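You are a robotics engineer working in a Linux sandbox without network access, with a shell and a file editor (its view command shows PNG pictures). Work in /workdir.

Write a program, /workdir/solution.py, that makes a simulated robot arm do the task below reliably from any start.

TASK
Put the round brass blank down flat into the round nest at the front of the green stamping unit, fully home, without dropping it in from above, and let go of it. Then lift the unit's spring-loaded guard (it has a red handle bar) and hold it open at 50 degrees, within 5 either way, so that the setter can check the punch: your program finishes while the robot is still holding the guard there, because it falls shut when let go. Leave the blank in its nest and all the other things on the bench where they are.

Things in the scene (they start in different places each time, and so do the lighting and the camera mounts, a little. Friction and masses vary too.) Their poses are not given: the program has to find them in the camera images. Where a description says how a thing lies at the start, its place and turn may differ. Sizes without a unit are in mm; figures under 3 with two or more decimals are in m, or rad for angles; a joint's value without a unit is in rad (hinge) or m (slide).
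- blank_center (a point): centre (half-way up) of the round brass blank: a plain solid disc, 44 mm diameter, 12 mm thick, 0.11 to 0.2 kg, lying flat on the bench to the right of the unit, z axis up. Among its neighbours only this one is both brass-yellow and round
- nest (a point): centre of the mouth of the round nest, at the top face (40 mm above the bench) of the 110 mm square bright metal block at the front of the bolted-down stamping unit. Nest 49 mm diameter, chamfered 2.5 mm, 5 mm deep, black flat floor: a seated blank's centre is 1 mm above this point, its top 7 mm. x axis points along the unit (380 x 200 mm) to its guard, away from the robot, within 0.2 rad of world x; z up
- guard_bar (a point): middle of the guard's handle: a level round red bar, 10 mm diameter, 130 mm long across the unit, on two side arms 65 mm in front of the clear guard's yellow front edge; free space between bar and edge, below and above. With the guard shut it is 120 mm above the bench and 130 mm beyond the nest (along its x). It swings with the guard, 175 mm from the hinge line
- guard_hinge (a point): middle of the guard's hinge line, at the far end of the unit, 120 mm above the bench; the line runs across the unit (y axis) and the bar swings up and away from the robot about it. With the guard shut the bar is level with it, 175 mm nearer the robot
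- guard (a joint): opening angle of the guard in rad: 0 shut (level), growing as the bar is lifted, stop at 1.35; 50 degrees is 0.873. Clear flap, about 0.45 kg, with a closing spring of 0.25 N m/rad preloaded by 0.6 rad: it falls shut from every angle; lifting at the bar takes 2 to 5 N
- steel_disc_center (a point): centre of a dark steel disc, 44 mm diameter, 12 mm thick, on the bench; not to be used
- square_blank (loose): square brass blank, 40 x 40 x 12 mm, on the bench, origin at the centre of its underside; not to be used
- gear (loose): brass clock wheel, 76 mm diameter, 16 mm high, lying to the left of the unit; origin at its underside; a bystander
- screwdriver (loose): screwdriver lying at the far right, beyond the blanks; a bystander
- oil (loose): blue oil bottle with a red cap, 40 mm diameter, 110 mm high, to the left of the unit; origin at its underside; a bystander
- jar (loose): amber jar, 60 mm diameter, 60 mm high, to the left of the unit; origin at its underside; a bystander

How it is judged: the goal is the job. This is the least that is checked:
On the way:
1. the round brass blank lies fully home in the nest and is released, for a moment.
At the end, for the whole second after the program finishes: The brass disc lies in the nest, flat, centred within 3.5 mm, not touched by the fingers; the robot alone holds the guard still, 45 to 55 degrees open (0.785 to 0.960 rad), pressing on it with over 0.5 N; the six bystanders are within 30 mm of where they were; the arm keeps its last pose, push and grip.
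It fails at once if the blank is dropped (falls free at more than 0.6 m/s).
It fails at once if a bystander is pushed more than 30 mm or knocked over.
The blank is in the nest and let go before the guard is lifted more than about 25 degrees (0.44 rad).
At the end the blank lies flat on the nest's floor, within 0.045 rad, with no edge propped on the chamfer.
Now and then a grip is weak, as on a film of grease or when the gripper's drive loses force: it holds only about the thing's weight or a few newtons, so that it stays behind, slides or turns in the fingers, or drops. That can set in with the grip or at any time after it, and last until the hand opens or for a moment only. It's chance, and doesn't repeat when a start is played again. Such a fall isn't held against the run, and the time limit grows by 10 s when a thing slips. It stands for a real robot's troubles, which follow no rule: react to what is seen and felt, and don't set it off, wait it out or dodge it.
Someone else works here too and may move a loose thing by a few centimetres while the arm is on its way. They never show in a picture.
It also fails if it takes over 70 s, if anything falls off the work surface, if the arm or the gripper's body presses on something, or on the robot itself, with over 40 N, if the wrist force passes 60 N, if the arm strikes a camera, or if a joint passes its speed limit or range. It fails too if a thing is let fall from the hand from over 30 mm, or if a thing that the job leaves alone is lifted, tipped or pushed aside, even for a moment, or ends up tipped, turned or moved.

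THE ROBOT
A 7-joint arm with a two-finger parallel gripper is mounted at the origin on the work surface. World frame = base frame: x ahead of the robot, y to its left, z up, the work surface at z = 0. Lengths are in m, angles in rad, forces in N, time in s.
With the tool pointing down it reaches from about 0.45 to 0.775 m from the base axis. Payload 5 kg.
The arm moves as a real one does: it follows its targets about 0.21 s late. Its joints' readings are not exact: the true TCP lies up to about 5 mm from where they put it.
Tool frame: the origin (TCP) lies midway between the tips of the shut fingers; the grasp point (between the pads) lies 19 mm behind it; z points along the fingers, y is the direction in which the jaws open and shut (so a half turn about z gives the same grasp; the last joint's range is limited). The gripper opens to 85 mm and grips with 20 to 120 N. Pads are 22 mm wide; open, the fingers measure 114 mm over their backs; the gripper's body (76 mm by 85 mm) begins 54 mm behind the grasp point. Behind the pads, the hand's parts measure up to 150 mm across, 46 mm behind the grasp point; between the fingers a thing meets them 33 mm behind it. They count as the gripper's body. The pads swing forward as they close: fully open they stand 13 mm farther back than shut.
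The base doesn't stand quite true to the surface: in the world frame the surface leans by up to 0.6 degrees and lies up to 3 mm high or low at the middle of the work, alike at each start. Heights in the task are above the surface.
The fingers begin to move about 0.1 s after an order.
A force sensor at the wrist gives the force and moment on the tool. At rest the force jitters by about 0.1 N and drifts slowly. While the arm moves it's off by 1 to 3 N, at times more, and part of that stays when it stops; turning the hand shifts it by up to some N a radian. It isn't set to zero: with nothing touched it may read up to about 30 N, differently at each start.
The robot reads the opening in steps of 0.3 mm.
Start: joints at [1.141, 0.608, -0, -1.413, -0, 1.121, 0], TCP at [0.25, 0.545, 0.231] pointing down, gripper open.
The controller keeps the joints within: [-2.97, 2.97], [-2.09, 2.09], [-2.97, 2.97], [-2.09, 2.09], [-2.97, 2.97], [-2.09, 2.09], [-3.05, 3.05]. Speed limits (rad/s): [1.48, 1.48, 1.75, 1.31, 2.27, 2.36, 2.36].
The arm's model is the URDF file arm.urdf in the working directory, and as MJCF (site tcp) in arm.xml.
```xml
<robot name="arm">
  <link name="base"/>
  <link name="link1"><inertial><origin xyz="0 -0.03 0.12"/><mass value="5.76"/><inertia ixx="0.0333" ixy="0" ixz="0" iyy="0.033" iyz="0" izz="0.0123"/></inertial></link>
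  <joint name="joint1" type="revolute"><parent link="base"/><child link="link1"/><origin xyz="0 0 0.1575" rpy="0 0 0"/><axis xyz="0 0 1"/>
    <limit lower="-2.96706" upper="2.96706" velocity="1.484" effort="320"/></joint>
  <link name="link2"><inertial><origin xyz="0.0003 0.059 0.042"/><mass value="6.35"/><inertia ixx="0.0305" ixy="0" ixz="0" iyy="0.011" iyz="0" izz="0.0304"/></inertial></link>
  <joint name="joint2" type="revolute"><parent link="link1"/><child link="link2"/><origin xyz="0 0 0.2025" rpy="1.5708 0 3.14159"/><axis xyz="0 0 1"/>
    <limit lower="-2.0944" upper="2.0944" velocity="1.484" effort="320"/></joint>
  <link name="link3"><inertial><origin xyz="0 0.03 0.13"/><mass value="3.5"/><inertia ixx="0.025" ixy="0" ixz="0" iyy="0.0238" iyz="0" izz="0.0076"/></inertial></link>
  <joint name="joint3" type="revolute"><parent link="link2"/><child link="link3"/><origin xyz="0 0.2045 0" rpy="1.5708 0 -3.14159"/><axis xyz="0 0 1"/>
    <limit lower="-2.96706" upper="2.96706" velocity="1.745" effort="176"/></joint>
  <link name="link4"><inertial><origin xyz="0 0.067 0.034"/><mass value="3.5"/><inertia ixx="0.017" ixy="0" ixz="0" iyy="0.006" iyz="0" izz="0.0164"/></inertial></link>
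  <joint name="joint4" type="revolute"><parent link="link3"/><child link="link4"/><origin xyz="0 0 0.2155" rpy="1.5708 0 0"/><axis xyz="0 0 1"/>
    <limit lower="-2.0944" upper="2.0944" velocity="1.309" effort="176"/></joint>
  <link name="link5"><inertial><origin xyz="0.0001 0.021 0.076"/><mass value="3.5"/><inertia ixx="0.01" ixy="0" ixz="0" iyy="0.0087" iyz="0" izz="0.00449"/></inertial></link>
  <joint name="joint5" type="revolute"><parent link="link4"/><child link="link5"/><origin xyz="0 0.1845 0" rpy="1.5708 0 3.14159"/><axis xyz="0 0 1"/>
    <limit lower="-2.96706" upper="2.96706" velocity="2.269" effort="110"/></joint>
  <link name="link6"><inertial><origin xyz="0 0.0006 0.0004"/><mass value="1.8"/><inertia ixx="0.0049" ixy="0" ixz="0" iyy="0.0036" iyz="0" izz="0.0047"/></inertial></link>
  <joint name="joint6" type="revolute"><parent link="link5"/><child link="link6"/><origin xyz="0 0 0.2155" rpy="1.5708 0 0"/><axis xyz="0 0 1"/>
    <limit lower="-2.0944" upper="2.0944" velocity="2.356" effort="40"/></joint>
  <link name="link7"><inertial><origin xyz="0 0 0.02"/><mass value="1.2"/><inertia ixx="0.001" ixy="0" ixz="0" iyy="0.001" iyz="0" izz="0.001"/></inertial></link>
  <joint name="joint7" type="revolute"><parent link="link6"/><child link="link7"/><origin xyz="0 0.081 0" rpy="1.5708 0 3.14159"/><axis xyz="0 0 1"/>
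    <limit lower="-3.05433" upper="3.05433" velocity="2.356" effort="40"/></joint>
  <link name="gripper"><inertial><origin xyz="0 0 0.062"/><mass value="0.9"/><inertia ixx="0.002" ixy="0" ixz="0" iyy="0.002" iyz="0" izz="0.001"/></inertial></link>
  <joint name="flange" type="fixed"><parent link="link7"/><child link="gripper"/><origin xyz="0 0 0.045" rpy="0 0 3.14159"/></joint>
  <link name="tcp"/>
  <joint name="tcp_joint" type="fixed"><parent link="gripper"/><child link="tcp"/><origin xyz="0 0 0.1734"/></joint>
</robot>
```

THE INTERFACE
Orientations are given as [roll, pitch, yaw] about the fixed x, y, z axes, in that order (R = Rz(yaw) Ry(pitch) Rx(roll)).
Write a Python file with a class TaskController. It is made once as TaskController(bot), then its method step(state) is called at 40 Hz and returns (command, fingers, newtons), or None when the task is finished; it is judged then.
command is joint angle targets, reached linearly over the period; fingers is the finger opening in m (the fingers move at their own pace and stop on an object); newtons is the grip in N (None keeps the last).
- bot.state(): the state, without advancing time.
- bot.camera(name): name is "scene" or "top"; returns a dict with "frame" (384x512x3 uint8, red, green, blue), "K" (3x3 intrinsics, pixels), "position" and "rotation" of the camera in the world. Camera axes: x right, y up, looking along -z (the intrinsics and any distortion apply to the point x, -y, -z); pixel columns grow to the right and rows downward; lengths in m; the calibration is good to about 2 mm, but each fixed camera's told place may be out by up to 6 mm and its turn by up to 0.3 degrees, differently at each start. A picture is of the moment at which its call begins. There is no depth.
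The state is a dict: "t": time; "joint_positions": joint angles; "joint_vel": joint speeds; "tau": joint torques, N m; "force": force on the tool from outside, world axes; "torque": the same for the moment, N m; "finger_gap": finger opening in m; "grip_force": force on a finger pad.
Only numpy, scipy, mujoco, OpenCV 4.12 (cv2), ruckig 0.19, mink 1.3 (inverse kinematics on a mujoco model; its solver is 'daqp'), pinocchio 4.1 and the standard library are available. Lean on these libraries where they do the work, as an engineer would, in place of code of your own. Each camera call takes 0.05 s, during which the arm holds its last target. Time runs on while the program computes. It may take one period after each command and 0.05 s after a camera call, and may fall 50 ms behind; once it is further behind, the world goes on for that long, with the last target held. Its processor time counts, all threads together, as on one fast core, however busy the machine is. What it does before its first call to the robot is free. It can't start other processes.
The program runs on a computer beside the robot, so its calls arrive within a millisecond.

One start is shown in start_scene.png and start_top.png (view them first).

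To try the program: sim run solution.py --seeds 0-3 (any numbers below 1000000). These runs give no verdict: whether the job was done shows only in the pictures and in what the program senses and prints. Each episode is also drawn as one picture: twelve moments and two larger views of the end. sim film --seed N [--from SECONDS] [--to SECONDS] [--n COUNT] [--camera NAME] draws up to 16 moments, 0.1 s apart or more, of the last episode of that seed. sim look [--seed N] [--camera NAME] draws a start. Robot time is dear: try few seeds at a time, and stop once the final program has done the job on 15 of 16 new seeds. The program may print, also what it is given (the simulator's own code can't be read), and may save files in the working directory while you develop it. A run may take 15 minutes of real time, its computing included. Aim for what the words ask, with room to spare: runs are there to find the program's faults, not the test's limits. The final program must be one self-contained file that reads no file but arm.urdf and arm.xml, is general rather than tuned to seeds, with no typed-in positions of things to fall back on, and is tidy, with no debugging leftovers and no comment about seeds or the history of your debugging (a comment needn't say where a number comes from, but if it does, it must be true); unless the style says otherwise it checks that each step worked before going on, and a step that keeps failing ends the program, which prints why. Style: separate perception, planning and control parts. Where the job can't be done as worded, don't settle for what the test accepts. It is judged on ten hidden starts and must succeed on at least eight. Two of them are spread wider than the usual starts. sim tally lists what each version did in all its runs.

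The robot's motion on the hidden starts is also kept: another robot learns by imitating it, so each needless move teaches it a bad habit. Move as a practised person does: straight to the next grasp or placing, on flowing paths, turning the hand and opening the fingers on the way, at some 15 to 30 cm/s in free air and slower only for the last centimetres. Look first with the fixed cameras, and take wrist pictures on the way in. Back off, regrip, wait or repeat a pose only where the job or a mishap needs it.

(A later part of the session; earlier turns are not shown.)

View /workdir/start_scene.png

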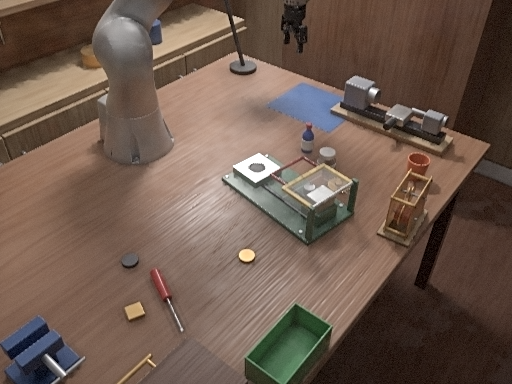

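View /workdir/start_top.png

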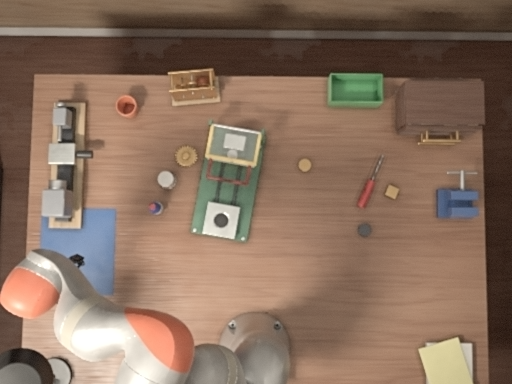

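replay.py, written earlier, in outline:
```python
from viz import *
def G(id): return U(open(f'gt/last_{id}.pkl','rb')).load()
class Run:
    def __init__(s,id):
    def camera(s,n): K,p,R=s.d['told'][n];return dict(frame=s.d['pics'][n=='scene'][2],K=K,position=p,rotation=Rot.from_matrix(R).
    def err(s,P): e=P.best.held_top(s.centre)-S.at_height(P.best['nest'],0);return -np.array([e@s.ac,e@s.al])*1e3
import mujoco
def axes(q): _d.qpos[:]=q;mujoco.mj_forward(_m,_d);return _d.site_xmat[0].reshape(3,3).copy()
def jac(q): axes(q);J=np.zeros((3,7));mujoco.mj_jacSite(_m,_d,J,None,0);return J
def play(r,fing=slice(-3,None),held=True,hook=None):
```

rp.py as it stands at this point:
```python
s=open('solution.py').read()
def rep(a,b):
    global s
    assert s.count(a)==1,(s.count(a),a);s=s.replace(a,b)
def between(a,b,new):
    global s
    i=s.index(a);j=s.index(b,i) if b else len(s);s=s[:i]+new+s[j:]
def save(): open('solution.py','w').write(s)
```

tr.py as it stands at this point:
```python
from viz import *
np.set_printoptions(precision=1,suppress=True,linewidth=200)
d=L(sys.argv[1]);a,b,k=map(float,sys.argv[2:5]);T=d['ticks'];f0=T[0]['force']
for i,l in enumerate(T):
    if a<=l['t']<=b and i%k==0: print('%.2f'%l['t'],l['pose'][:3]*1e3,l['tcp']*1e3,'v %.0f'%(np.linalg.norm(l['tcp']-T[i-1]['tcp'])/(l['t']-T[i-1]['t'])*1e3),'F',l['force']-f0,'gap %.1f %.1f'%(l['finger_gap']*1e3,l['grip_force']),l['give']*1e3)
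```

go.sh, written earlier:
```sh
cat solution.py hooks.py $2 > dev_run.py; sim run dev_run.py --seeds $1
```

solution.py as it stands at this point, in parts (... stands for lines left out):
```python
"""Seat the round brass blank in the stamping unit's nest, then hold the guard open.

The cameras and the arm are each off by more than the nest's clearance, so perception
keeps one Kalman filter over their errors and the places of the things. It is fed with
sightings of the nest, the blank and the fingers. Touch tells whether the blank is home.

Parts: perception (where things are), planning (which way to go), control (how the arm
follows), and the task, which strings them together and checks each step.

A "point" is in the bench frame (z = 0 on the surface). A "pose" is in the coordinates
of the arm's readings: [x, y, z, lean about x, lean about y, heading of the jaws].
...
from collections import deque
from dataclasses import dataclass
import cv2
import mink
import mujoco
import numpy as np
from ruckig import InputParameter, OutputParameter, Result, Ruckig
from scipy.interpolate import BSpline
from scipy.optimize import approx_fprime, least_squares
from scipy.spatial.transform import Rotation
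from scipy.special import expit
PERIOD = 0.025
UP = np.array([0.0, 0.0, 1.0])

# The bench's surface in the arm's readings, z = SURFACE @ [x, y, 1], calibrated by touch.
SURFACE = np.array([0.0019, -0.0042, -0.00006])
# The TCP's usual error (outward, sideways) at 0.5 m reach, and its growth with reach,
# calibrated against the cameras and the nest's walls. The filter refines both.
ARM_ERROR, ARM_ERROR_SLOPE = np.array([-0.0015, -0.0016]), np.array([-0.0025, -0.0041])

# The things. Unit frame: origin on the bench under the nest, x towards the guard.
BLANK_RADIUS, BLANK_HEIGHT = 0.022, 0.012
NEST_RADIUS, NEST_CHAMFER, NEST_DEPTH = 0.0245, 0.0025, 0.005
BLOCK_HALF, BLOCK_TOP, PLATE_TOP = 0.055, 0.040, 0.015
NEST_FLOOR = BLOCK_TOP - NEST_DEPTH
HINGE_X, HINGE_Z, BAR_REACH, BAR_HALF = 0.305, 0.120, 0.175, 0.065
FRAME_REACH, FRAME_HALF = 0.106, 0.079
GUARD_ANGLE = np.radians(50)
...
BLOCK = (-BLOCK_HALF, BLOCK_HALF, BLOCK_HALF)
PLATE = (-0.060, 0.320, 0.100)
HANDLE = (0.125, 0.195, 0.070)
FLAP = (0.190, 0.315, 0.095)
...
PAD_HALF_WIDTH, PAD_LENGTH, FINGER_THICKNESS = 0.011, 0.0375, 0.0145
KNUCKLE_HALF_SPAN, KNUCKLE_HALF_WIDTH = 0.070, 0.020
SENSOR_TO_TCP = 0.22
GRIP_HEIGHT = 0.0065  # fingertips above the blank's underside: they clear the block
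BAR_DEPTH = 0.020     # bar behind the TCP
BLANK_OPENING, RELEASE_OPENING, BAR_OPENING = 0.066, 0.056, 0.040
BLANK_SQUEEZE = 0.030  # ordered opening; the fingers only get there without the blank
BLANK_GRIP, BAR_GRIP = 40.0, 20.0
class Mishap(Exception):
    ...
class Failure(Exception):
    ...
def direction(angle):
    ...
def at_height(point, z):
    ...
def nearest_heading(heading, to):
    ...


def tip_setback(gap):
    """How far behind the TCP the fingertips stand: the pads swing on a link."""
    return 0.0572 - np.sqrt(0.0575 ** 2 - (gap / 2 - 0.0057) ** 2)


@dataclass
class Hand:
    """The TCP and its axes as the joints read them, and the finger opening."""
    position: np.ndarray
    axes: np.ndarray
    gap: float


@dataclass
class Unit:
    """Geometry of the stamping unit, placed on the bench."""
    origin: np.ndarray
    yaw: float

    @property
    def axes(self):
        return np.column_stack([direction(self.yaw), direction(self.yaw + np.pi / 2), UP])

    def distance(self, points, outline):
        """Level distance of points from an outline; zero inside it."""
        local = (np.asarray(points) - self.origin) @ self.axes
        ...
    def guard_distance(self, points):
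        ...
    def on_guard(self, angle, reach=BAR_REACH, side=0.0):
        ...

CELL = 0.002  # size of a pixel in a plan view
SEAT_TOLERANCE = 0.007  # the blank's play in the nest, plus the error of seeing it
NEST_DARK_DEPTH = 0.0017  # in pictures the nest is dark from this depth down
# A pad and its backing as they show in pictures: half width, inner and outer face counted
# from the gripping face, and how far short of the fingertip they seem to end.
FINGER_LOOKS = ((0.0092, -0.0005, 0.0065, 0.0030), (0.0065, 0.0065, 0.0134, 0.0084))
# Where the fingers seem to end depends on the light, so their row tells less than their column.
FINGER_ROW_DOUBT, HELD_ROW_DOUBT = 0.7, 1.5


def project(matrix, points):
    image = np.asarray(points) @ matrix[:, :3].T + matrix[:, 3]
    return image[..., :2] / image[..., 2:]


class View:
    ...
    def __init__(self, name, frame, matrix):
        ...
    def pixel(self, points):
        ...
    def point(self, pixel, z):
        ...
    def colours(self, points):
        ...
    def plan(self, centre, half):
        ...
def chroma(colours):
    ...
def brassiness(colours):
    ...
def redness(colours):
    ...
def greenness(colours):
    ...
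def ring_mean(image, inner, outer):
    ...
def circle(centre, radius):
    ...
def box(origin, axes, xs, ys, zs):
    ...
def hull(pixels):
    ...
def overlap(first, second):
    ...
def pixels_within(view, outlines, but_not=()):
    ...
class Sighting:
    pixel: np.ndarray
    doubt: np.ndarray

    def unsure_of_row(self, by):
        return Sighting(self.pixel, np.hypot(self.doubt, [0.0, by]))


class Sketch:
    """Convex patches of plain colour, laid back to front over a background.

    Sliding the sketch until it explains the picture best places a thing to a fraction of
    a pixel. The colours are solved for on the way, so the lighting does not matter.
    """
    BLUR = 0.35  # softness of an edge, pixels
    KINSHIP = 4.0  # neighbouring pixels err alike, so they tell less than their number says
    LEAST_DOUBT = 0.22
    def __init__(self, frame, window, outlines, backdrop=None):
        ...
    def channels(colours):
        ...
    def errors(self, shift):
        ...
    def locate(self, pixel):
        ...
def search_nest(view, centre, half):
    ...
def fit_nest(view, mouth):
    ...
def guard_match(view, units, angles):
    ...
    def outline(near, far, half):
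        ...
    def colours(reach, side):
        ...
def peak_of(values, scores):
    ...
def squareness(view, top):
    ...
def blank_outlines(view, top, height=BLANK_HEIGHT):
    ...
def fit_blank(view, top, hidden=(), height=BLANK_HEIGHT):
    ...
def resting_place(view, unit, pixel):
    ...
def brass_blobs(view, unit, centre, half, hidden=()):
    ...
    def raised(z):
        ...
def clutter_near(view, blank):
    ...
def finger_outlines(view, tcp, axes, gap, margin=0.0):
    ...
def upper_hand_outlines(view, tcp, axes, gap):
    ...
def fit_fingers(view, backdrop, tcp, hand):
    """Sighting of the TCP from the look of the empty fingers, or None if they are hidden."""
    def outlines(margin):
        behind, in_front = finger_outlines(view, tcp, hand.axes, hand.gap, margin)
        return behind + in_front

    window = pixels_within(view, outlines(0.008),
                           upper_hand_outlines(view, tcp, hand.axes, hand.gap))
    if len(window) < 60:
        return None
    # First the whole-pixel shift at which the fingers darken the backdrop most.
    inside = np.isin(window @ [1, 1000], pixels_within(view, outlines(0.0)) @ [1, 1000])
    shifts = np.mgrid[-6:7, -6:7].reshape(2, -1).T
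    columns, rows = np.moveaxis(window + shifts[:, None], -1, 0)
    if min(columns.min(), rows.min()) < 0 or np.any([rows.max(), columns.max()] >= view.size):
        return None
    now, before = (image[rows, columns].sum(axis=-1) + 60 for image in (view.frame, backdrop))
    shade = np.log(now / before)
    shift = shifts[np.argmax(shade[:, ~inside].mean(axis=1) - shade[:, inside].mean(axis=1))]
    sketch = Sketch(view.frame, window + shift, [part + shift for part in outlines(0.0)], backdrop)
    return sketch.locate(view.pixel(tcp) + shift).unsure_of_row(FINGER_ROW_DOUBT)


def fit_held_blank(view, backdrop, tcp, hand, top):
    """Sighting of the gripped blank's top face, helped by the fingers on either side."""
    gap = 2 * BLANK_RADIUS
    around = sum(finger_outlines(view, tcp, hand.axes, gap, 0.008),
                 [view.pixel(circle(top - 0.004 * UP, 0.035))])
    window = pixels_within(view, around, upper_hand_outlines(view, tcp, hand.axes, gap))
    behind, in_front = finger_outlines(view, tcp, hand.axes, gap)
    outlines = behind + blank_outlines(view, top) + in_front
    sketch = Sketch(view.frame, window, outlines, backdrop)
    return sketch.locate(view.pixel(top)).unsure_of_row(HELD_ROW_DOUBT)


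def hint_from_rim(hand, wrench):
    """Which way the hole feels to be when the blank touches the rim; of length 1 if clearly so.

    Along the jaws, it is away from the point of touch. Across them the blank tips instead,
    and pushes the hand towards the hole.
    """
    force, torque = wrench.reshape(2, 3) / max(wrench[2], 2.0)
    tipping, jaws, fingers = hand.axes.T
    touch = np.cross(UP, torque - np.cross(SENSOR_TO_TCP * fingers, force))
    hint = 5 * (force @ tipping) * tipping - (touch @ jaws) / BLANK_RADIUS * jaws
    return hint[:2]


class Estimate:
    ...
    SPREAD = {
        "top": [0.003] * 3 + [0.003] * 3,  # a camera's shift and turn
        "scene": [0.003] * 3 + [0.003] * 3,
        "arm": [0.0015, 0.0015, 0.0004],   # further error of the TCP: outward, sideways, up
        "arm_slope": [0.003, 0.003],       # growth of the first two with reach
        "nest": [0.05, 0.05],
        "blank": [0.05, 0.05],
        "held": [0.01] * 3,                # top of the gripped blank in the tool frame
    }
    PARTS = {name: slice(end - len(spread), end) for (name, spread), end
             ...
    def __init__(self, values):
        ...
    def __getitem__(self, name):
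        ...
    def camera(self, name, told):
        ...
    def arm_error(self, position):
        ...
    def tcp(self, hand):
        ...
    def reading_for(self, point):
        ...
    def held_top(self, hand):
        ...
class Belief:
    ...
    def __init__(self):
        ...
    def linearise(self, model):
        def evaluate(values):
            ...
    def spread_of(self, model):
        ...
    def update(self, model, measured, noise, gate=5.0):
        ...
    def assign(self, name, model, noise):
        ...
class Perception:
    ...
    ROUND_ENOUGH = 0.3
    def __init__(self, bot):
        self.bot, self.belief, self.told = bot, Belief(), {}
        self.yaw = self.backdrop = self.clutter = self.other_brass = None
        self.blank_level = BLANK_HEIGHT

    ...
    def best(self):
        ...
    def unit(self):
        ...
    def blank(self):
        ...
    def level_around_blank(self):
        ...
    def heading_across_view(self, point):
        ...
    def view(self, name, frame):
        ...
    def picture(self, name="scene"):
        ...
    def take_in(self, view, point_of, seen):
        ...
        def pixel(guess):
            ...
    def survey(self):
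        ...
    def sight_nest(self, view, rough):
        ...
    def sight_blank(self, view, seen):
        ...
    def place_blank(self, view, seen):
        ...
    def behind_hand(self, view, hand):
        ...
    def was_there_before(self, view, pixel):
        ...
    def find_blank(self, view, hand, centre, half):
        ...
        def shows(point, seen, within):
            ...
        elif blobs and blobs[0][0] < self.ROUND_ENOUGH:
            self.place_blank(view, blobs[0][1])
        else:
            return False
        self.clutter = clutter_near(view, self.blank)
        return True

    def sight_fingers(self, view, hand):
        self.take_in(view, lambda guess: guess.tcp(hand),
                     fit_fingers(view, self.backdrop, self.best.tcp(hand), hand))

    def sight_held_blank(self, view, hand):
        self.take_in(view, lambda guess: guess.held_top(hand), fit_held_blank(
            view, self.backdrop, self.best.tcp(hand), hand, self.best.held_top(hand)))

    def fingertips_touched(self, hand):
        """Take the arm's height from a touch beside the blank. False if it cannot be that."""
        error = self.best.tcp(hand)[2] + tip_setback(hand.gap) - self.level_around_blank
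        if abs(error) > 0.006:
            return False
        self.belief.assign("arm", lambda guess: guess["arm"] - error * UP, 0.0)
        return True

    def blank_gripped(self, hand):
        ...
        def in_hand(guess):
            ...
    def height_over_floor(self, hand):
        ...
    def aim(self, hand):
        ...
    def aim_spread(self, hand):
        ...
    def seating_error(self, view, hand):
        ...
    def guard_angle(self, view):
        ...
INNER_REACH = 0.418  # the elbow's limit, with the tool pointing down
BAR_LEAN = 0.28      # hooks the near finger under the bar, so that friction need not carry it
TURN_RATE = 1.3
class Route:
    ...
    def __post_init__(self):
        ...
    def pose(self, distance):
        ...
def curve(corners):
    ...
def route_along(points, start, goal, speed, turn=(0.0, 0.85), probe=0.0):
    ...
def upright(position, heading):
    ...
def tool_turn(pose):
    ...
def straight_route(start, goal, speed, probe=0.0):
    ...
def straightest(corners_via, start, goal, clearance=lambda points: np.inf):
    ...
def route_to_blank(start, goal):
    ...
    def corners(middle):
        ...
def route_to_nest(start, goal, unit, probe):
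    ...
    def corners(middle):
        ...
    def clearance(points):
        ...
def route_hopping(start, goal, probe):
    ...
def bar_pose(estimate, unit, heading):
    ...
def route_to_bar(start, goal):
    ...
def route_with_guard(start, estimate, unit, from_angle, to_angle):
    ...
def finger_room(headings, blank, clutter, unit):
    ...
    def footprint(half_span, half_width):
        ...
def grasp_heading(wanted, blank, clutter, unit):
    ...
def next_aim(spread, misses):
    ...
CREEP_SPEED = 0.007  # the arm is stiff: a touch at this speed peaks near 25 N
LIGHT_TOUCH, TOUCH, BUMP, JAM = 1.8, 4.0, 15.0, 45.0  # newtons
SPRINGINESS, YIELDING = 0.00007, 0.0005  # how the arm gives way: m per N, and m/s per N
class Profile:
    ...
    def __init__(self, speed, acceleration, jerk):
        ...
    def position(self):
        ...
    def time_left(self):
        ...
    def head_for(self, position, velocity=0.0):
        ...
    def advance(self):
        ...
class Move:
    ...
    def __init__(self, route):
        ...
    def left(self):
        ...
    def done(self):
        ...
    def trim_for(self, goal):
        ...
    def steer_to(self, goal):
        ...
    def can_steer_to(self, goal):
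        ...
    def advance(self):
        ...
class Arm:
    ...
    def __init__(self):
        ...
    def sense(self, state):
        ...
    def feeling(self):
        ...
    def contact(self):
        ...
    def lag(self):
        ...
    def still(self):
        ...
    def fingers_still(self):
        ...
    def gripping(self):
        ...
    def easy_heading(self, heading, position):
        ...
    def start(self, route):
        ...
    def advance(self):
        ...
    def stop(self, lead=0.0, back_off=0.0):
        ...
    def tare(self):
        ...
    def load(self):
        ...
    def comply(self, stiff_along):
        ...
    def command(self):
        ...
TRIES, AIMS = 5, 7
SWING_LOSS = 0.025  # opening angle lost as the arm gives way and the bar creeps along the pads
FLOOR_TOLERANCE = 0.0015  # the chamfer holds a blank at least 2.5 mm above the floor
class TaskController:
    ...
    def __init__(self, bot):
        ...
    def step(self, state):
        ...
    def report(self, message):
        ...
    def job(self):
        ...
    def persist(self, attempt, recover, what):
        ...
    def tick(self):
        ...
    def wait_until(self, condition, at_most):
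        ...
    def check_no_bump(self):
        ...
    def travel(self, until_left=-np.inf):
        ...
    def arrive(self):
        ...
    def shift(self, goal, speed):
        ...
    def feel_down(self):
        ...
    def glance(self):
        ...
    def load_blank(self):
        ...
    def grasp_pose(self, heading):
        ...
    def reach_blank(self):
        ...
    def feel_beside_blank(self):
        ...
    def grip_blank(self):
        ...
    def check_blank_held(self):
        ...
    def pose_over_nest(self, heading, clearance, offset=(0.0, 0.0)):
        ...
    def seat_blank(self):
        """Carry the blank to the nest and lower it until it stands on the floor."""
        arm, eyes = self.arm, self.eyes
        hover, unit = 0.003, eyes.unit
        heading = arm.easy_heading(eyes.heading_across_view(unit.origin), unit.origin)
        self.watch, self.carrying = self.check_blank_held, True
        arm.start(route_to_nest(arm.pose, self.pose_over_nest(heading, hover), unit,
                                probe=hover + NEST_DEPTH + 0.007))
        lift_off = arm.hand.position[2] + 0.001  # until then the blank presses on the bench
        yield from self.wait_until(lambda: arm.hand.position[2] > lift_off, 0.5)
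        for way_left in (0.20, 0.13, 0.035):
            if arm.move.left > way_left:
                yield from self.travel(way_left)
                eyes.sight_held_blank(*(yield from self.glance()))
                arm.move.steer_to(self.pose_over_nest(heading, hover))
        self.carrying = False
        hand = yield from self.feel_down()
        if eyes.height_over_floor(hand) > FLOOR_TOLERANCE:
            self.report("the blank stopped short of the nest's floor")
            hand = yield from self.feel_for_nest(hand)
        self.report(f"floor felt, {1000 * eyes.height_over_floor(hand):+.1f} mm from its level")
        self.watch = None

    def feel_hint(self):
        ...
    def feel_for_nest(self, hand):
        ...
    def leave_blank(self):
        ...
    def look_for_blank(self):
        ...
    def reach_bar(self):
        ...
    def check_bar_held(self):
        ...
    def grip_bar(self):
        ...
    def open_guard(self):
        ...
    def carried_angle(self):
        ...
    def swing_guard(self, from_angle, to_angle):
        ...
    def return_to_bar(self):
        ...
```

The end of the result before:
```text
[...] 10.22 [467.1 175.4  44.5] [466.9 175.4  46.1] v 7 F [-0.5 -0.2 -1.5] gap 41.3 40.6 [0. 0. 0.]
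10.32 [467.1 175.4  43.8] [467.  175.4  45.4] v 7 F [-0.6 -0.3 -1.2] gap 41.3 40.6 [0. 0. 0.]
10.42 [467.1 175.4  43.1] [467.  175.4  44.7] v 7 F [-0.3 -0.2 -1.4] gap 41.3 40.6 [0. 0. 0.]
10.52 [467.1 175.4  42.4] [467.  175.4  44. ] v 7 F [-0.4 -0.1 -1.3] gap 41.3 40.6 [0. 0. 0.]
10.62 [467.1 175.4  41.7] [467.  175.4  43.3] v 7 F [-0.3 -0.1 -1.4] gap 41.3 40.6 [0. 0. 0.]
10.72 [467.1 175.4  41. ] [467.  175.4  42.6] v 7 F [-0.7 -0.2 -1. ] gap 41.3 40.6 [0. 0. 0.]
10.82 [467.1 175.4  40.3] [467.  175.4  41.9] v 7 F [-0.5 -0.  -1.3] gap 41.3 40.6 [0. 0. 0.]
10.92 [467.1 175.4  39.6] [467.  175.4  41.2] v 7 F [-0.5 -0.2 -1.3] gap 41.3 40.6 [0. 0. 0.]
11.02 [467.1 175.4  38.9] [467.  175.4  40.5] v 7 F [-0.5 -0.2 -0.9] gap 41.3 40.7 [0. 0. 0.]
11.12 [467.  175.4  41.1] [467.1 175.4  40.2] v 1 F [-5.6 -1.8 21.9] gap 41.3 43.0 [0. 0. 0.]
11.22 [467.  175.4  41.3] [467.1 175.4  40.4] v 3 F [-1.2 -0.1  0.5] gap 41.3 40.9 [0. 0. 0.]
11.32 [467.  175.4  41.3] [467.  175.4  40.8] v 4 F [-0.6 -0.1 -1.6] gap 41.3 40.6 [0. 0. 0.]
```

```bash
cd /workdir && cat > an21.py <<'E'
from replay import *
from scipy.special import expit
def sym(v,bd,tcp,h,zr=(.012,.085),mode=0):
    ys=np.arange(-.08,.0801,.001);zs=np.arange(*zr,.002)
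    def sil(dy):
        pts=tcp+(ys[None,:,None]+dy)*h.axes[:,1]-zs[:,None,None]*h.axes[:,2]
        px=v.pixel(pts).astype('f4');c=cv2.remap(v.frame,px,None,cv2.INTER_LINEAR).sum(-1);b=cv2.remap(bd,px,None,cv2.INTER_LINEAR).sum(-1)
        if mode==0: return np.clip((.75-(c-60)/(np.maximum(b,150)-60))/.55,0,1)
        if mode==1: return np.clip((300-c)/180,0,1)
        if mode==2: return np.clip((.55-c/np.maximum(b,150))/.3,0,1)
    D=np.arange(-.004,.00401,.00025);cost=[]
    for dy in D: s=sil(dy);cost.append(np.mean((s-s[:,::-1])**2))
    cost=np.array(cost);i=np.clip(cost.argmin(),5,len(D)-6);p=np.polyfit(D[i-5:i+6],cost[i-5:i+6],2)
    return -p[1]/2/p[0]*1e3,sil(0)
ims=[];R={}
for r in RUNS:
    P=play(r);d=r.d;e=r.err(P)[0];line='%s err %+.1f '%(r.id,e)
    for mode in(0,1,2):
        o=[]
        for t,n,fr,h,_ in r.pre[-2:]+r.held:
            v=P.view(n,fr);s,im=sym(v,P.backdrop,P.best.tcp(h),h,mode=mode);o.append(s*np.sign(h.axes[0,1]))
            if mode==0: ims.append(cv2.cvtColor(cv2.resize((im[::-1]*255).astype('u1'),None,fx=1.6,fy=3.2),cv2.COLOR_GRAY2BGR))
        R.setdefault(mode,[]).append([e]+o);line+=' | '+str(np.array(o))
    print(line)
for m,a in R.items():
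    a=np.array(a);print(m,'sd of err',a[:,0].std().round(2),'after', [(a[:,0]-a[:,k]).std().round(2) for k in range(1,6)],(a[:,0]-a[:,3:].mean(1)).std().round(2),(a[:,0]-a[:,3:].mean(1)).mean().round(2))
cv2.imwrite('/tmp/n.png',grid(ims,5))
E
python an21.py
```

View /tmp/n.png

```text
369901 err -0.6  | [ 0.1  0.1 -0.6 -0.7 -0.7] | [ 0.1  0.1 -0.4 -0.6 -0.6] | [-0.   0.1 -0.7 -0.8 -1. ]
371207 err -1.0  | [-0.1 -0.1 -0.2  0.1  0.2] | [-0.1 -0.1 -0.1 -0.2  0.1] | [-0.2 -0.2 -0.2  0.   0.1]
374765 err -2.8  | [-0.   0.1 -0.5 -0.9 -1. ] | [-0.   0.1 -0.5 -1.  -1. ] | [ 0.   0.1 -0.5 -1.  -1. ]
374831 err -0.5  | [ 0.1 -0.   0.  -0.1  0.3] | [-0.  -0.   0.  -0.3  0.4] | [ 0.1 -0.   0.  -0.1  0.3]
374848 err -0.1  | [ 0.2 -0.2 -0.4 -0.6 -0.2] | [ 0.2 -0.2 -0.3 -0.6 -0.2] | [ 0.2 -0.2 -0.2 -0.6 -0.2]
381736 err +0.8  | [-0.   0.3 -0.  -0.1 -0.4] | [-0.   0.3  0.2 -0.2 -0.3] | [-0.1  0.4  0.2 -0.1 -0.7]
385794 err -2.6  | [ 0.1 -0.1 -0.1 -0.5 -0.9] | [ 0.1 -0.  -0.1 -0.7 -0.9] | [ 0.2 -0.  -0.1 -0.5 -1.1]
386228 err -0.2  | [ 0.3 -0.9 -1.7 -1.4 -0.8] | [ 0.4 -0.9 -1.6 -1.4 -0.9] | [ 0.5 -0.9 -1.6 -1.5 -0.8]
391552 err -0.6  | [ 0.3 -0.2  0.  -0.  -0. ] | [ 0.4 -0.1  0.2  0.  -0.4] | [ 0.1 -0.2 -0.2 -0.2  0. ]
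396501 err +1.0  | [ 0.4 -0.6 -2.3 -1.7 -0.9] | [ 0.5 -0.6 -2.3 -1.7 -0.9] | [ 0.6 -0.6 -2.1 -1.5 -0.8]
401166 err +0.8  | [-0.1  0.1 -0.2 -0.3 -0.3] | [-0.1  0.1 -0.1 -0.2 -0.2] | [-0.1  0.1 -0.3 -0.4 -0.5]
404063 err +0.5  | [ 0.2  0.3  0.2 -0.3 -0. ] | [0.3 0.2 0.3 0.  0.2] | [ 0.3  0.5  0.3 -5.5 -3.8]
0 sd of err 1.18 after [np.float64(1.15), np.float64(1.26), np.float64(1.51), np.float64(1.31), np.float64(1.13)] 1.3 0.03
1 sd of err 1.18 after [np.float64(1.15), np.float64(1.27), np.float64(1.51), np.float64(1.26), np.float64(1.1)] 1.27 0.0
2 sd of err 1.18 after [np.float64(1.15), np.float64(1.24), np.float64(1.47), np.float64(2.07), np.float64(1.65)] 1.59 0.31
```

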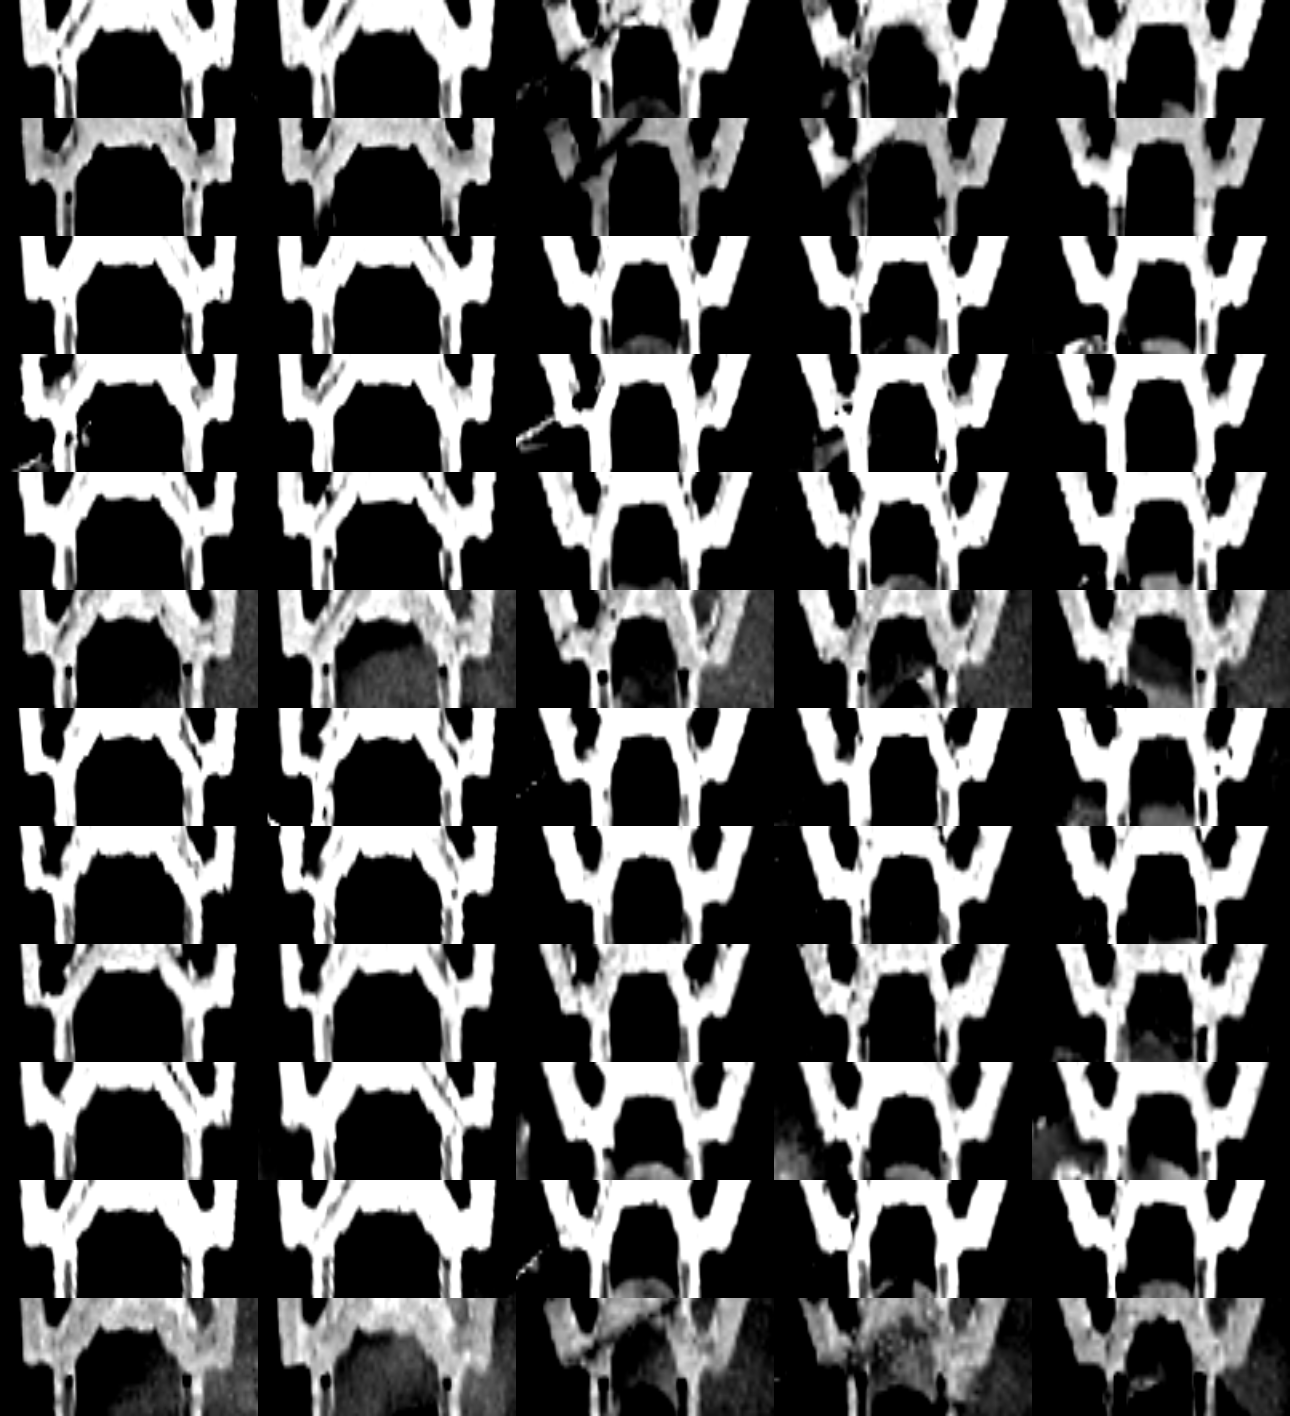

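```bash
cd /workdir && cat > an22.py <<'E'
exec(open('an21.py').read().split('ims=[];R={}')[0])
A=[]
for r in RUNS+[Run('383151')]:
    P=play(r);d=r.d;e=r.err(P)[0];o=[]
    for t,n,fr,h,_ in d['pics'][2:]:
        if h.position[2]>.17 or t>d['pics'][-1][0]-1e-3 and 'centre' not in d: continue
        v=P.view(n,fr);s,im=sym(v,P.backdrop,P.best.tcp(h),h,mode=1);ang=np.degrees(np.arcsin(h.axes[:2,1]@(v.eye-h.position)[:2]/np.linalg.norm((v.eye-h.position)[:2])))
        o.append('%s%+.1f(d%.0f a%.0f)'%('H' if h.gap<.046 else 'F',s*np.sign(h.axes[0,1]),np.linalg.norm(h.position-r.centre.position)*1e3,ang))
    print(r.id,'err %+.1f'%e,' '.join(o))
E
python an22.py
```

```text
369901 err -0.6 F+0.1(d427 a3) F+0.1(d460 a1) F+0.1(d481 a0) H-0.4(d236 a0) H-0.6(d169 a-1) H-0.6(d73 a-1) F-1.0(d58 a-3) F-1.0(d71 a-5)
371207 err -1.0 F+0.1(d356 a3) F-0.1(d392 a1) F-0.1(d410 a0) H-0.1(d234 a-1) H-0.2(d167 a-2) H+0.1(d71 a-1) F-0.0(d58 a-4) F-0.2(d71 a-7)
374765 err -2.8 F+0.2(d432 a5) F-0.0(d469 a2) F+0.1(d488 a1) H-0.5(d238 a-0) H-1.0(d170 a-2) H-1.0(d74 a-2) F-1.4(d58 a-3) F-1.6(d71 a-6)
374831 err -0.5 F-0.3(d256 a4) F-0.0(d282 a1) F-0.0(d297 a0) H+0.0(d231 a1) H-0.3(d165 a-0) H+0.4(d70 a-1) F+0.3(d59 a-2)
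374848 err -0.1 F+1.0(d238 a6) F+0.2(d265 a2) F-0.2(d268 a1) H-0.3(d231 a2) H-0.6(d169 a1) H-0.2(d67 a-1) F+0.1(d59 a-2)
381736 err +0.8 F+0.2(d321 a4) F-0.0(d349 a2) F+0.3(d356 a2) H+0.2(d232 a2) H-0.2(d165 a-0) H-0.3(d69 a-1) F-0.4(d56 a-4) F-0.7(d69 a-7)
385794 err -2.6 F+0.6(d330 a4) F+0.1(d360 a2) F-0.0(d375 a1) H-0.1(d238 a1) H-0.7(d170 a-1) H-0.9(d69 a-2) F-1.2(d58 a-2) F-1.4(d71 a-5)
386228 err -0.2 F+1.6(d538 a5) F+0.4(d573 a2) F-0.9(d593 a1) H-1.6(d242 a-1) H-1.4(d174 a-2) H-0.9(d68 a-1) F+0.1(d57 a-4)
391552 err -0.6 F+0.7(d295 a5) F+0.4(d327 a2) F-0.1(d343 a0) H+0.2(d239 a1) H+0.0(d166 a-1) H-0.4(d71 a-2) H+0.2(d6 a0) F+0.4(d58 a-4)
396501 err +1.0 F+1.7(d346 a5) F+0.5(d381 a2) F-0.6(d402 a0) H-2.3(d235 a0) H-1.7(d167 a-2) H-0.9(d68 a-2) H+1.3(d6 a0) F+1.1(d57 a-3) F+0.5(d70 a-6)
401166 err +0.8 F-0.0(d563 a5) F-0.1(d603 a2) F+0.1(d624 a0) H-0.1(d233 a-2) H-0.2(d166 a-3) H-0.2(d72 a-2) H-0.0(d7 a-0) H-0.1(d10 a-0) F-0.2(d57 a-4) F-0.7(d71 a-7)
404063 err +0.5 F+0.2(d433 a3) F+0.3(d469 a1) F+0.2(d487 a0) H+0.3(d237 a0) H+0.0(d169 a-1) H+0.2(d72 a-1) F-0.2(d59 a-2)
383151 err -1.6 F+0.1(d458 a4) F+0.0(d491 a2) F+0.3(d513 a0) H+0.1(d238 a0) H+0.0(d170 a-1) H-0.4(d74 a-1) H+0.0(d7 a-0) H+0.1(d9 a-0) H+0.3(d10 a-0) H+0.2(d7 a0) H+0.1(d13 a-0) H+0.6(d7 a-0) F-0.2(d12 a0) F-0.1(d15 a0) F-0.2(d35 a0) H-0.0(d5 a-0) H+0.3(d8 a-0) H+0.0(d11 a-0) F-0.3(d58 a-3) F-0.4(d71 a-6)
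```

```bash
cd /workdir && cat > p28.py <<'E'
from rp import *
between('''@dataclass
class Sighting''','''class Sketch''','''@dataclass
class Sighting:
    """Where a point shows, and how far that may be off, as (column, row) in pixels."""
    pixel: np.ndarray
    doubt: np.ndarray


''')
rep('''# Where the fingers seem to end depends on the light, so their row tells less than their column.
FINGER_ROW_DOUBT, HELD_ROW_DOUBT = 0.7, 1.5
''','''FINGER_ROW_DOUBT = 0.7  # pixels: where the fingers seem to end depends on the light
ARM_WANDER = 0.006  # change of the arm's level error, per distance moved
''')
rep('''    return sketch.locate(view.pixel(tcp) + shift).unsure_of_row(FINGER_ROW_DOUBT)
''','''    seen = sketch.locate(view.pixel(tcp) + shift)
    return Sighting(seen.pixel, np.hypot(seen.doubt, [0.0, FINGER_ROW_DOUBT]))
''')
between('''def fit_held_blank(''','''def hint_from_rim''','''def fit_hand_middle(view, tcp, hand):
    """Sighting of the TCP's column, from the line about which the dark hand mirrors itself.

    None unless the camera looks through between the jaws.
    """
    _, jaws, fingers = hand.axes.T
    if abs(jaws @ (view.eye - tcp)) > 0.1 * np.linalg.norm(view.eye - tcp):
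        return None
    step, margin = 0.0005, 24
    sides, heights = np.arange(-184, 185) * step, np.arange(0.012, 0.085, 0.002)
    grey = view.colours(tcp + sides[:, None] * jaws - heights[:, None, None] * fingers).sum(-1)
    dark, light = np.percentile(grey, [15, 70])
    shape = np.clip((grey - dark) / (light - dark + 1), 0.1, 0.7).astype(np.float32)
    mismatch = cv2.matchTemplate(shape, shape[:, ::-1][:, margin:-margin], cv2.TM_SQDIFF)[0]
    shift = (mismatch.argmin() - margin) * step / 2
    return Sighting(view.pixel(tcp + shift * jaws), np.array([0.15, 20.0]))


''')
between('''    def sight_fingers(self''','''    def fingertips_touched''','''    def hand_moved_to(self, hand):
        """The arm's error differs from place to place, so what was learnt of it fades."""
        if self.last_hand:
            change = ARM_WANDER * np.linalg.norm(hand.position - self.last_hand.position)
            self.belief.assign("arm", lambda guess: guess["arm"], [change, change, 0.0])
        self.last_hand = hand

    def sight_fingers(self, view, hand):
        self.hand_moved_to(hand)
        self.take_in(view, lambda guess: guess.tcp(hand),
                     fit_fingers(view, self.backdrop, self.best.tcp(hand), hand))

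    def sight_carrying_hand(self, view, hand):
        self.hand_moved_to(hand)
        self.take_in(view, lambda guess: guess.tcp(hand),
                     fit_hand_middle(view, self.best.tcp(hand), hand))

''')
rep("self.yaw = self.backdrop = self.clutter = self.other_brass = None","self.yaw = self.backdrop = self.clutter = self.other_brass = self.last_hand = None")
rep('''        for way_left in (0.20, 0.13, 0.035):''','''        for way_left in (0.05, 0.004):''')
rep("eyes.sight_held_blank(","eyes.sight_carrying_hand(")
rep("sightings of the nest, the blank and the fingers.","sightings of the nest, the blank and the hand.")
save()
E
python p28.py; cat > an23.py <<'E'
from replay import *
RUNS.append(Run('383151'))
def pl(r,late):
    P=play(r,held=False);t,n,fr,h,_=r.held[-1];P.sight_carrying_hand(P.view(n,fr),h)
    if late:
        t,n,fr,h,_=[p for p in r.d['pics'] if p[0]>r.d['touch'][0] and p[3].position[2]<.17][0];P.sight_carrying_hand(P.view(n,fr),h)
    return P
for w in(0,.003,.006,.012):
  S.ARM_WANDER=w
  for late in(0,1):
    E=np.array([r.err(pl(r,late)) for r in RUNS]);print(w,late,'\n across',E[:,0],'\n along ',E[:,1],'rms',np.sqrt((E**2).mean(0)).round(2).tolist(),'mean',E.mean(0),'worst %.1f'%np.linalg.norm(E,axis=1).max())
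E
python an23.py
```

```text
0 0 
 across [ 0.3 -0.9 -1.6 -1.  -0.3  1.  -1.5  0.4 -0.5  1.4  1.3  0.1 -1. ] 
 along  [ 1.3  0.1  1.4 -0.4  1.1 -1.1  1.2  0.7  2.1  0.7 -0.5 -0.1  2.9] rms [0.99, 1.3] mean [-0.2  0.7] worst 3.1
0 1 
 across [ 0.3 -0.9 -1.5 -0.9 -0.4  1.  -1.2 -0.1 -0.7  0.3  1.2  0.4 -1.3] 
 along  [ 1.3  0.1  1.4 -0.4  1.1 -1.1  1.3  0.2  2.   0.2 -0.6 -0.   2.7] rms [0.89, 1.24] mean [-0.3  0.6] worst 3.0
0.003 0 
 across [ 0.3 -0.9 -1.6 -1.  -0.3  1.  -1.5  0.2 -0.4  1.2  1.3  0.1 -1. ] 
 along  [ 1.3  0.2  1.4 -0.4  1.1 -1.1  1.2  0.3  2.1  0.5 -0.3 -0.1  3. ] rms [0.96, 1.27] mean [-0.2  0.7] worst 3.1
0.003 1 
 across [ 0.3 -0.9 -1.5 -0.8 -0.4  1.  -1.2 -0.2 -0.7  0.2  1.   0.4 -1.3] 
 along  [ 1.3  0.2  1.5 -0.4  1.  -1.1  1.4 -0.6  1.9 -0.4 -0.8  0.2  2.6] rms [0.87, 1.23] mean [-0.3  0.5] worst 2.9
0.006 0 
 across [ 0.1 -0.9 -1.6 -1.  -0.2  1.  -1.5  0.1 -0.4  1.3  1.3  0.2 -1. ] 
 along  [ 1.3  0.2  1.3 -0.4  1.  -1.   1.2 -0.4  2.   0.1 -0.1 -0.1  3. ] rms [0.97, 1.25] mean [-0.2  0.6] worst 3.2
0.006 1 
 across [ 0.2 -0.9 -1.4 -0.8 -0.6  1.  -1.2 -0.3 -0.7 -0.   0.9  0.3 -1.4] 
 along  [ 1.6  0.2  1.7 -0.3  0.8 -1.   1.6 -1.4  1.6 -1.9 -1.2  0.2  2.3] rms [0.86, 1.38] mean [-0.4  0.3] worst 2.7
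0.012 0 
 across [ 0.2 -0.9 -1.5 -1.  -0.2  1.  -1.3  0.1 -0.5  1.1  1.4  0.2 -1. ] 
 along  [ 1.2  0.2  1.3 -0.4  0.9 -1.   1.2 -1.3  1.8 -0.2  0.  -0.1  3.1] rms [0.94, 1.28] mean [-0.2  0.5] worst 3.2
0.012 1 
 across [ 0.2 -0.9 -1.3 -0.8 -0.6  1.  -1.1 -0.4 -0.9 -0.4  1.   0.4 -1.4] 
 along  [ 1.2  0.2  1.8 -0.2  0.6 -1.   1.5 -2.8  1.2 -3.2 -1.6  0.4  1.9] rms [0.88, 1.63] mean [-0.4  0. ] worst 3.2
```

```bash
cd /workdir && sed -i 's/^ARM_WANDER = 0.006/ARM_WANDER = 0.003/' solution.py && cat > an24.py <<'E'
exec(open('an23.py').read().split('for w in')[0])
def ev():
    Ps=[pl(r,1) for r in RUNS];E=np.array([r.err(P) for r,P in zip(RUNS,Ps)]);print(S.ARM_ERROR*1e3,S.ARM_ERROR_SLOPE*1e3,'\n across',E[:,0],'\n along ',E[:,1],'rms',np.sqrt((E**2).mean(0)).round(2).tolist(),'mean',E.mean(0),'worst %.1f'%np.linalg.norm(E,axis=1).max())
    V=[]
    for r,P in zip(RUNS,Ps):
        P.belief.update(lambda g:g.held_top(r.centre)[:2]-g['nest'],np.zeros(2),[.0007]*2,gate=99);V.append(P.best.values[[12,13,15,16]])
    return np.mean(V,0)
for it in range(3):
    m=ev();S.ARM_ERROR=S.ARM_ERROR+2*m[:2];S.ARM_ERROR_SLOPE=S.ARM_ERROR_SLOPE+2*m[2:]
E
python an24.py
```

```text
[-1.5 -1.6] [-2.5 -4.1] 
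 across [ 0.3 -0.9 -1.5 -0.8 -0.4  1.  -1.2 -0.2 -0.7  0.2  1.   0.4 -1.3] 
 along  [ 1.3  0.2  1.5 -0.4  1.  -1.1  1.4 -0.6  1.9 -0.4 -0.8  0.2  2.6] rms [0.87, 1.23] mean [-0.3  0.5] worst 2.9
[-1.6 -2.1] [-2.4 -4.2] 
 across [ 0.2 -1.  -1.5 -0.8 -0.5  1.  -1.3 -0.2 -0.7  0.2  1.   0.3 -1.2] 
 along  [ 1.2  0.1  1.1 -0.6  0.7 -1.2  1.  -0.7  1.5 -0.8 -1.3 -0.   2.4] rms [0.87, 1.14] mean [-0.3  0.3] worst 2.7
[-1.9 -2.2] [-2.2 -4.4] 
 across [ 0.2 -1.  -1.6 -1.  -0.5  1.  -1.2 -0.2 -0.8  0.2  1.   0.3 -1.3] 
 along  [ 1.  -0.1  1.  -0.6  0.7 -1.4  1.  -0.9  1.4 -0.9 -1.4 -0.3  2.2] rms [0.91, 1.11] mean [-0.4  0.1] worst 2.5
```

```bash
cd /workdir && sed -i 's/np.array(\[-0.0015, -0.0016\]), np.array(\[-0.0025, -0.0041\])/np.array([-0.0016, -0.0022]), np.array([-0.0023, -0.0043])/' solution.py && grep -n "^ARM_" solution.py && sh go.sh 104,107 | grep -v drawn; python tr.py 374765 7.3 8.6 3
```

```text
33:ARM_ERROR, ARM_ERROR_SLOPE = np.array([-0.0016, -0.0022]), np.array([-0.0023, -0.0043])
132:ARM_WANDER = 0.003  # change of the arm's level error, per distance moved
seed 104: ran (15.5 s, 0.15 s of it while the program computed)
  peaks (forces smoothed over 0.04 s; joint_speed as a share of its limit): {'wrist_N': 17.77, 'joint_speed': 0.56}
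  printed:
    9.1 s: floor felt, +0.5 mm from its level
    10.1 s: the blank lies in its seat
    14.2 s: the guard is held at 49.5 degrees
    0.0 nest 0.27,-0.17~0.22 | 0.0 nest 2.56,3.78~0.24 | 0.0 blan -0.72,-0.60~0.25 | 3.8 fing -0.02,-0.56~0.75 | 4.0 fing 0.00,-0.21~0.76 | 4.3 fing 0.04,-0.20~0.74 | 7.8 carr -0.08,-0.00~20.00 | TOUCH 9.1 above floor 0.49 off [-0. -0.] | SEAT 2.3 [ 2.2 -0.6] | weight -1.0 off [ 1.1 -0.2] | barF close [-0.3  0.2  0.2] max 16 end 4 gap 9.3 kin 50.5
    id 374765 nest [464.1 171.8] blank [ 454.1 -319.2   12. ] arm [-0.4  0.3  0. ] held [-0.1  0.  -7.2] cpu [344.1  34.1  29.3  22.5]
seed 107: ran (15.25 s, 0.1 s of it while the program computed)
  peaks (forces smoothed over 0.04 s; joint_speed as a share of its limit): {'wrist_N': 20.86, 'joint_speed': 0.45}
  printed:
    8.9 s: floor felt, +0.0 mm from its level
    9.9 s: the blank lies in its seat
    13.9 s: the guard is held at 50.2 degrees
    0.0 nest -0.29,-0.05~0.23 | 0.0 nest 2.71,2.17~0.24 | 0.0 blan 0.38,-0.71~0.23 | 4.0 fing -0.74,1.90~0.75 | 4.2 fing -0.04,0.61~0.74 | 4.4 fing 0.01,0.36~0.80 | 7.2 carr -0.09,0.00~20.00 | 7.5 carr -0.17,0.00~20.00 | TOUCH 8.9 above floor 0.04 off [-0. -0.] | SEAT 1.7 [ 1.4 -0.9] | weight -0.5 off [19.5 -6.9] | barF close [0.1 0.  0.3] max 16 end 4 gap 9.3 kin 50.5
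    id 385794 nest [470.   16.9] blank [ 467.1 -360.3   12. ] arm [ 0.3 -0.2 -0.1] held [-0.1  0.  -7.2] cpu [277.5  37.5  28.7  27.4]
2 run
7.33 [464.5 132.   66.2] [464.6  77.3  69.3] v 249 F [-1.1  0.8 -2.1] gap 41.3 40.6 [0. 0. 0.]
7.45 [464.8 154.1  62.1] [465.1 107.9  67.7] v 244 F [-0.1  1.  -1. ] gap 41.3 40.6 [0. 0. 0.]
7.53 [465.  163.7  58.9] [465.2 124.   66.2] v 206 F [ 0.1  0.3 -0.5] gap 41.3 40.6 [0. 0. 0.]
7.60 [465.1 170.3  55.1] [465.3 138.3  64.1] v 185 F [ 0.2  0.  -0.7] gap 41.3 40.6 [0. 0. 0.]
7.67 [465.1 173.5  51.2] [465.3 150.4  61.5] v 155 F [-0.5 -0.1 -0.9] gap 41.3 40.6 [0. 0. 0.]
7.80 [465.2 174.2  48.1] [465.3 164.4  56. ] v 109 F [-0.7  1.7 -1.6] gap 41.3 40.6 [0. 0. 0.]
7.88 [465.4 174.2  47.6] [465.2 169.   53. ] v 63 F [-0.2  0.7 -1.3] gap 41.3 40.6 [0. 0. 0.]
7.95 [465.4 174.2  47.1] [465.2 171.5  50.7] v 38 F [-0.9  0.3 -1.5] gap 41.3 40.6 [0. 0. 0.]
8.03 [465.4 174.2  46.5] [465.2 172.8  49.2] v 22 F [-0.6 -0.1 -1.5] gap 41.3 40.6 [0. 0. 0.]
8.10 [465.4 174.2  46. ] [465.3 173.5  48.1] v 14 F [-0.9 -0.4 -1.3] gap 41.3 40.6 [0. 0. 0.]
8.18 [465.4 174.2  45.5] [465.3 173.9  47.3] v 10 F [-0.5 -0.3 -1.3] gap 41.3 40.6 [0. 0. 0.]
8.25 [465.4 174.2  45. ] [465.3 174.   46.7] v 9 F [-0.7 -0.3 -1. ] gap 41.3 40.6 [0. 0. 0.]
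8.32 [465.4 174.2  44.4] [465.3 174.1  46.1] v 8 F [-0.7 -0.  -1.2] gap 41.3 40.6 [0. 0. 0.]
8.40 [465.4 174.2  43.9] [465.3 174.1  45.5] v 7 F [-0.7 -0.4 -1.2] gap 41.3 40.6 [0. 0. 0.]
8.47 [465.4 174.2  43.4] [465.3 174.2  45. ] v 7 F [-0.7 -0.2 -1.3] gap 41.3 40.6 [0. 0. 0.]
8.55 [465.4 174.2  42.9] [465.3 174.2  44.4] v 7 F [-0.5 -0.3 -1. ] gap 41.3 40.6 [0. 0. 0.]
```

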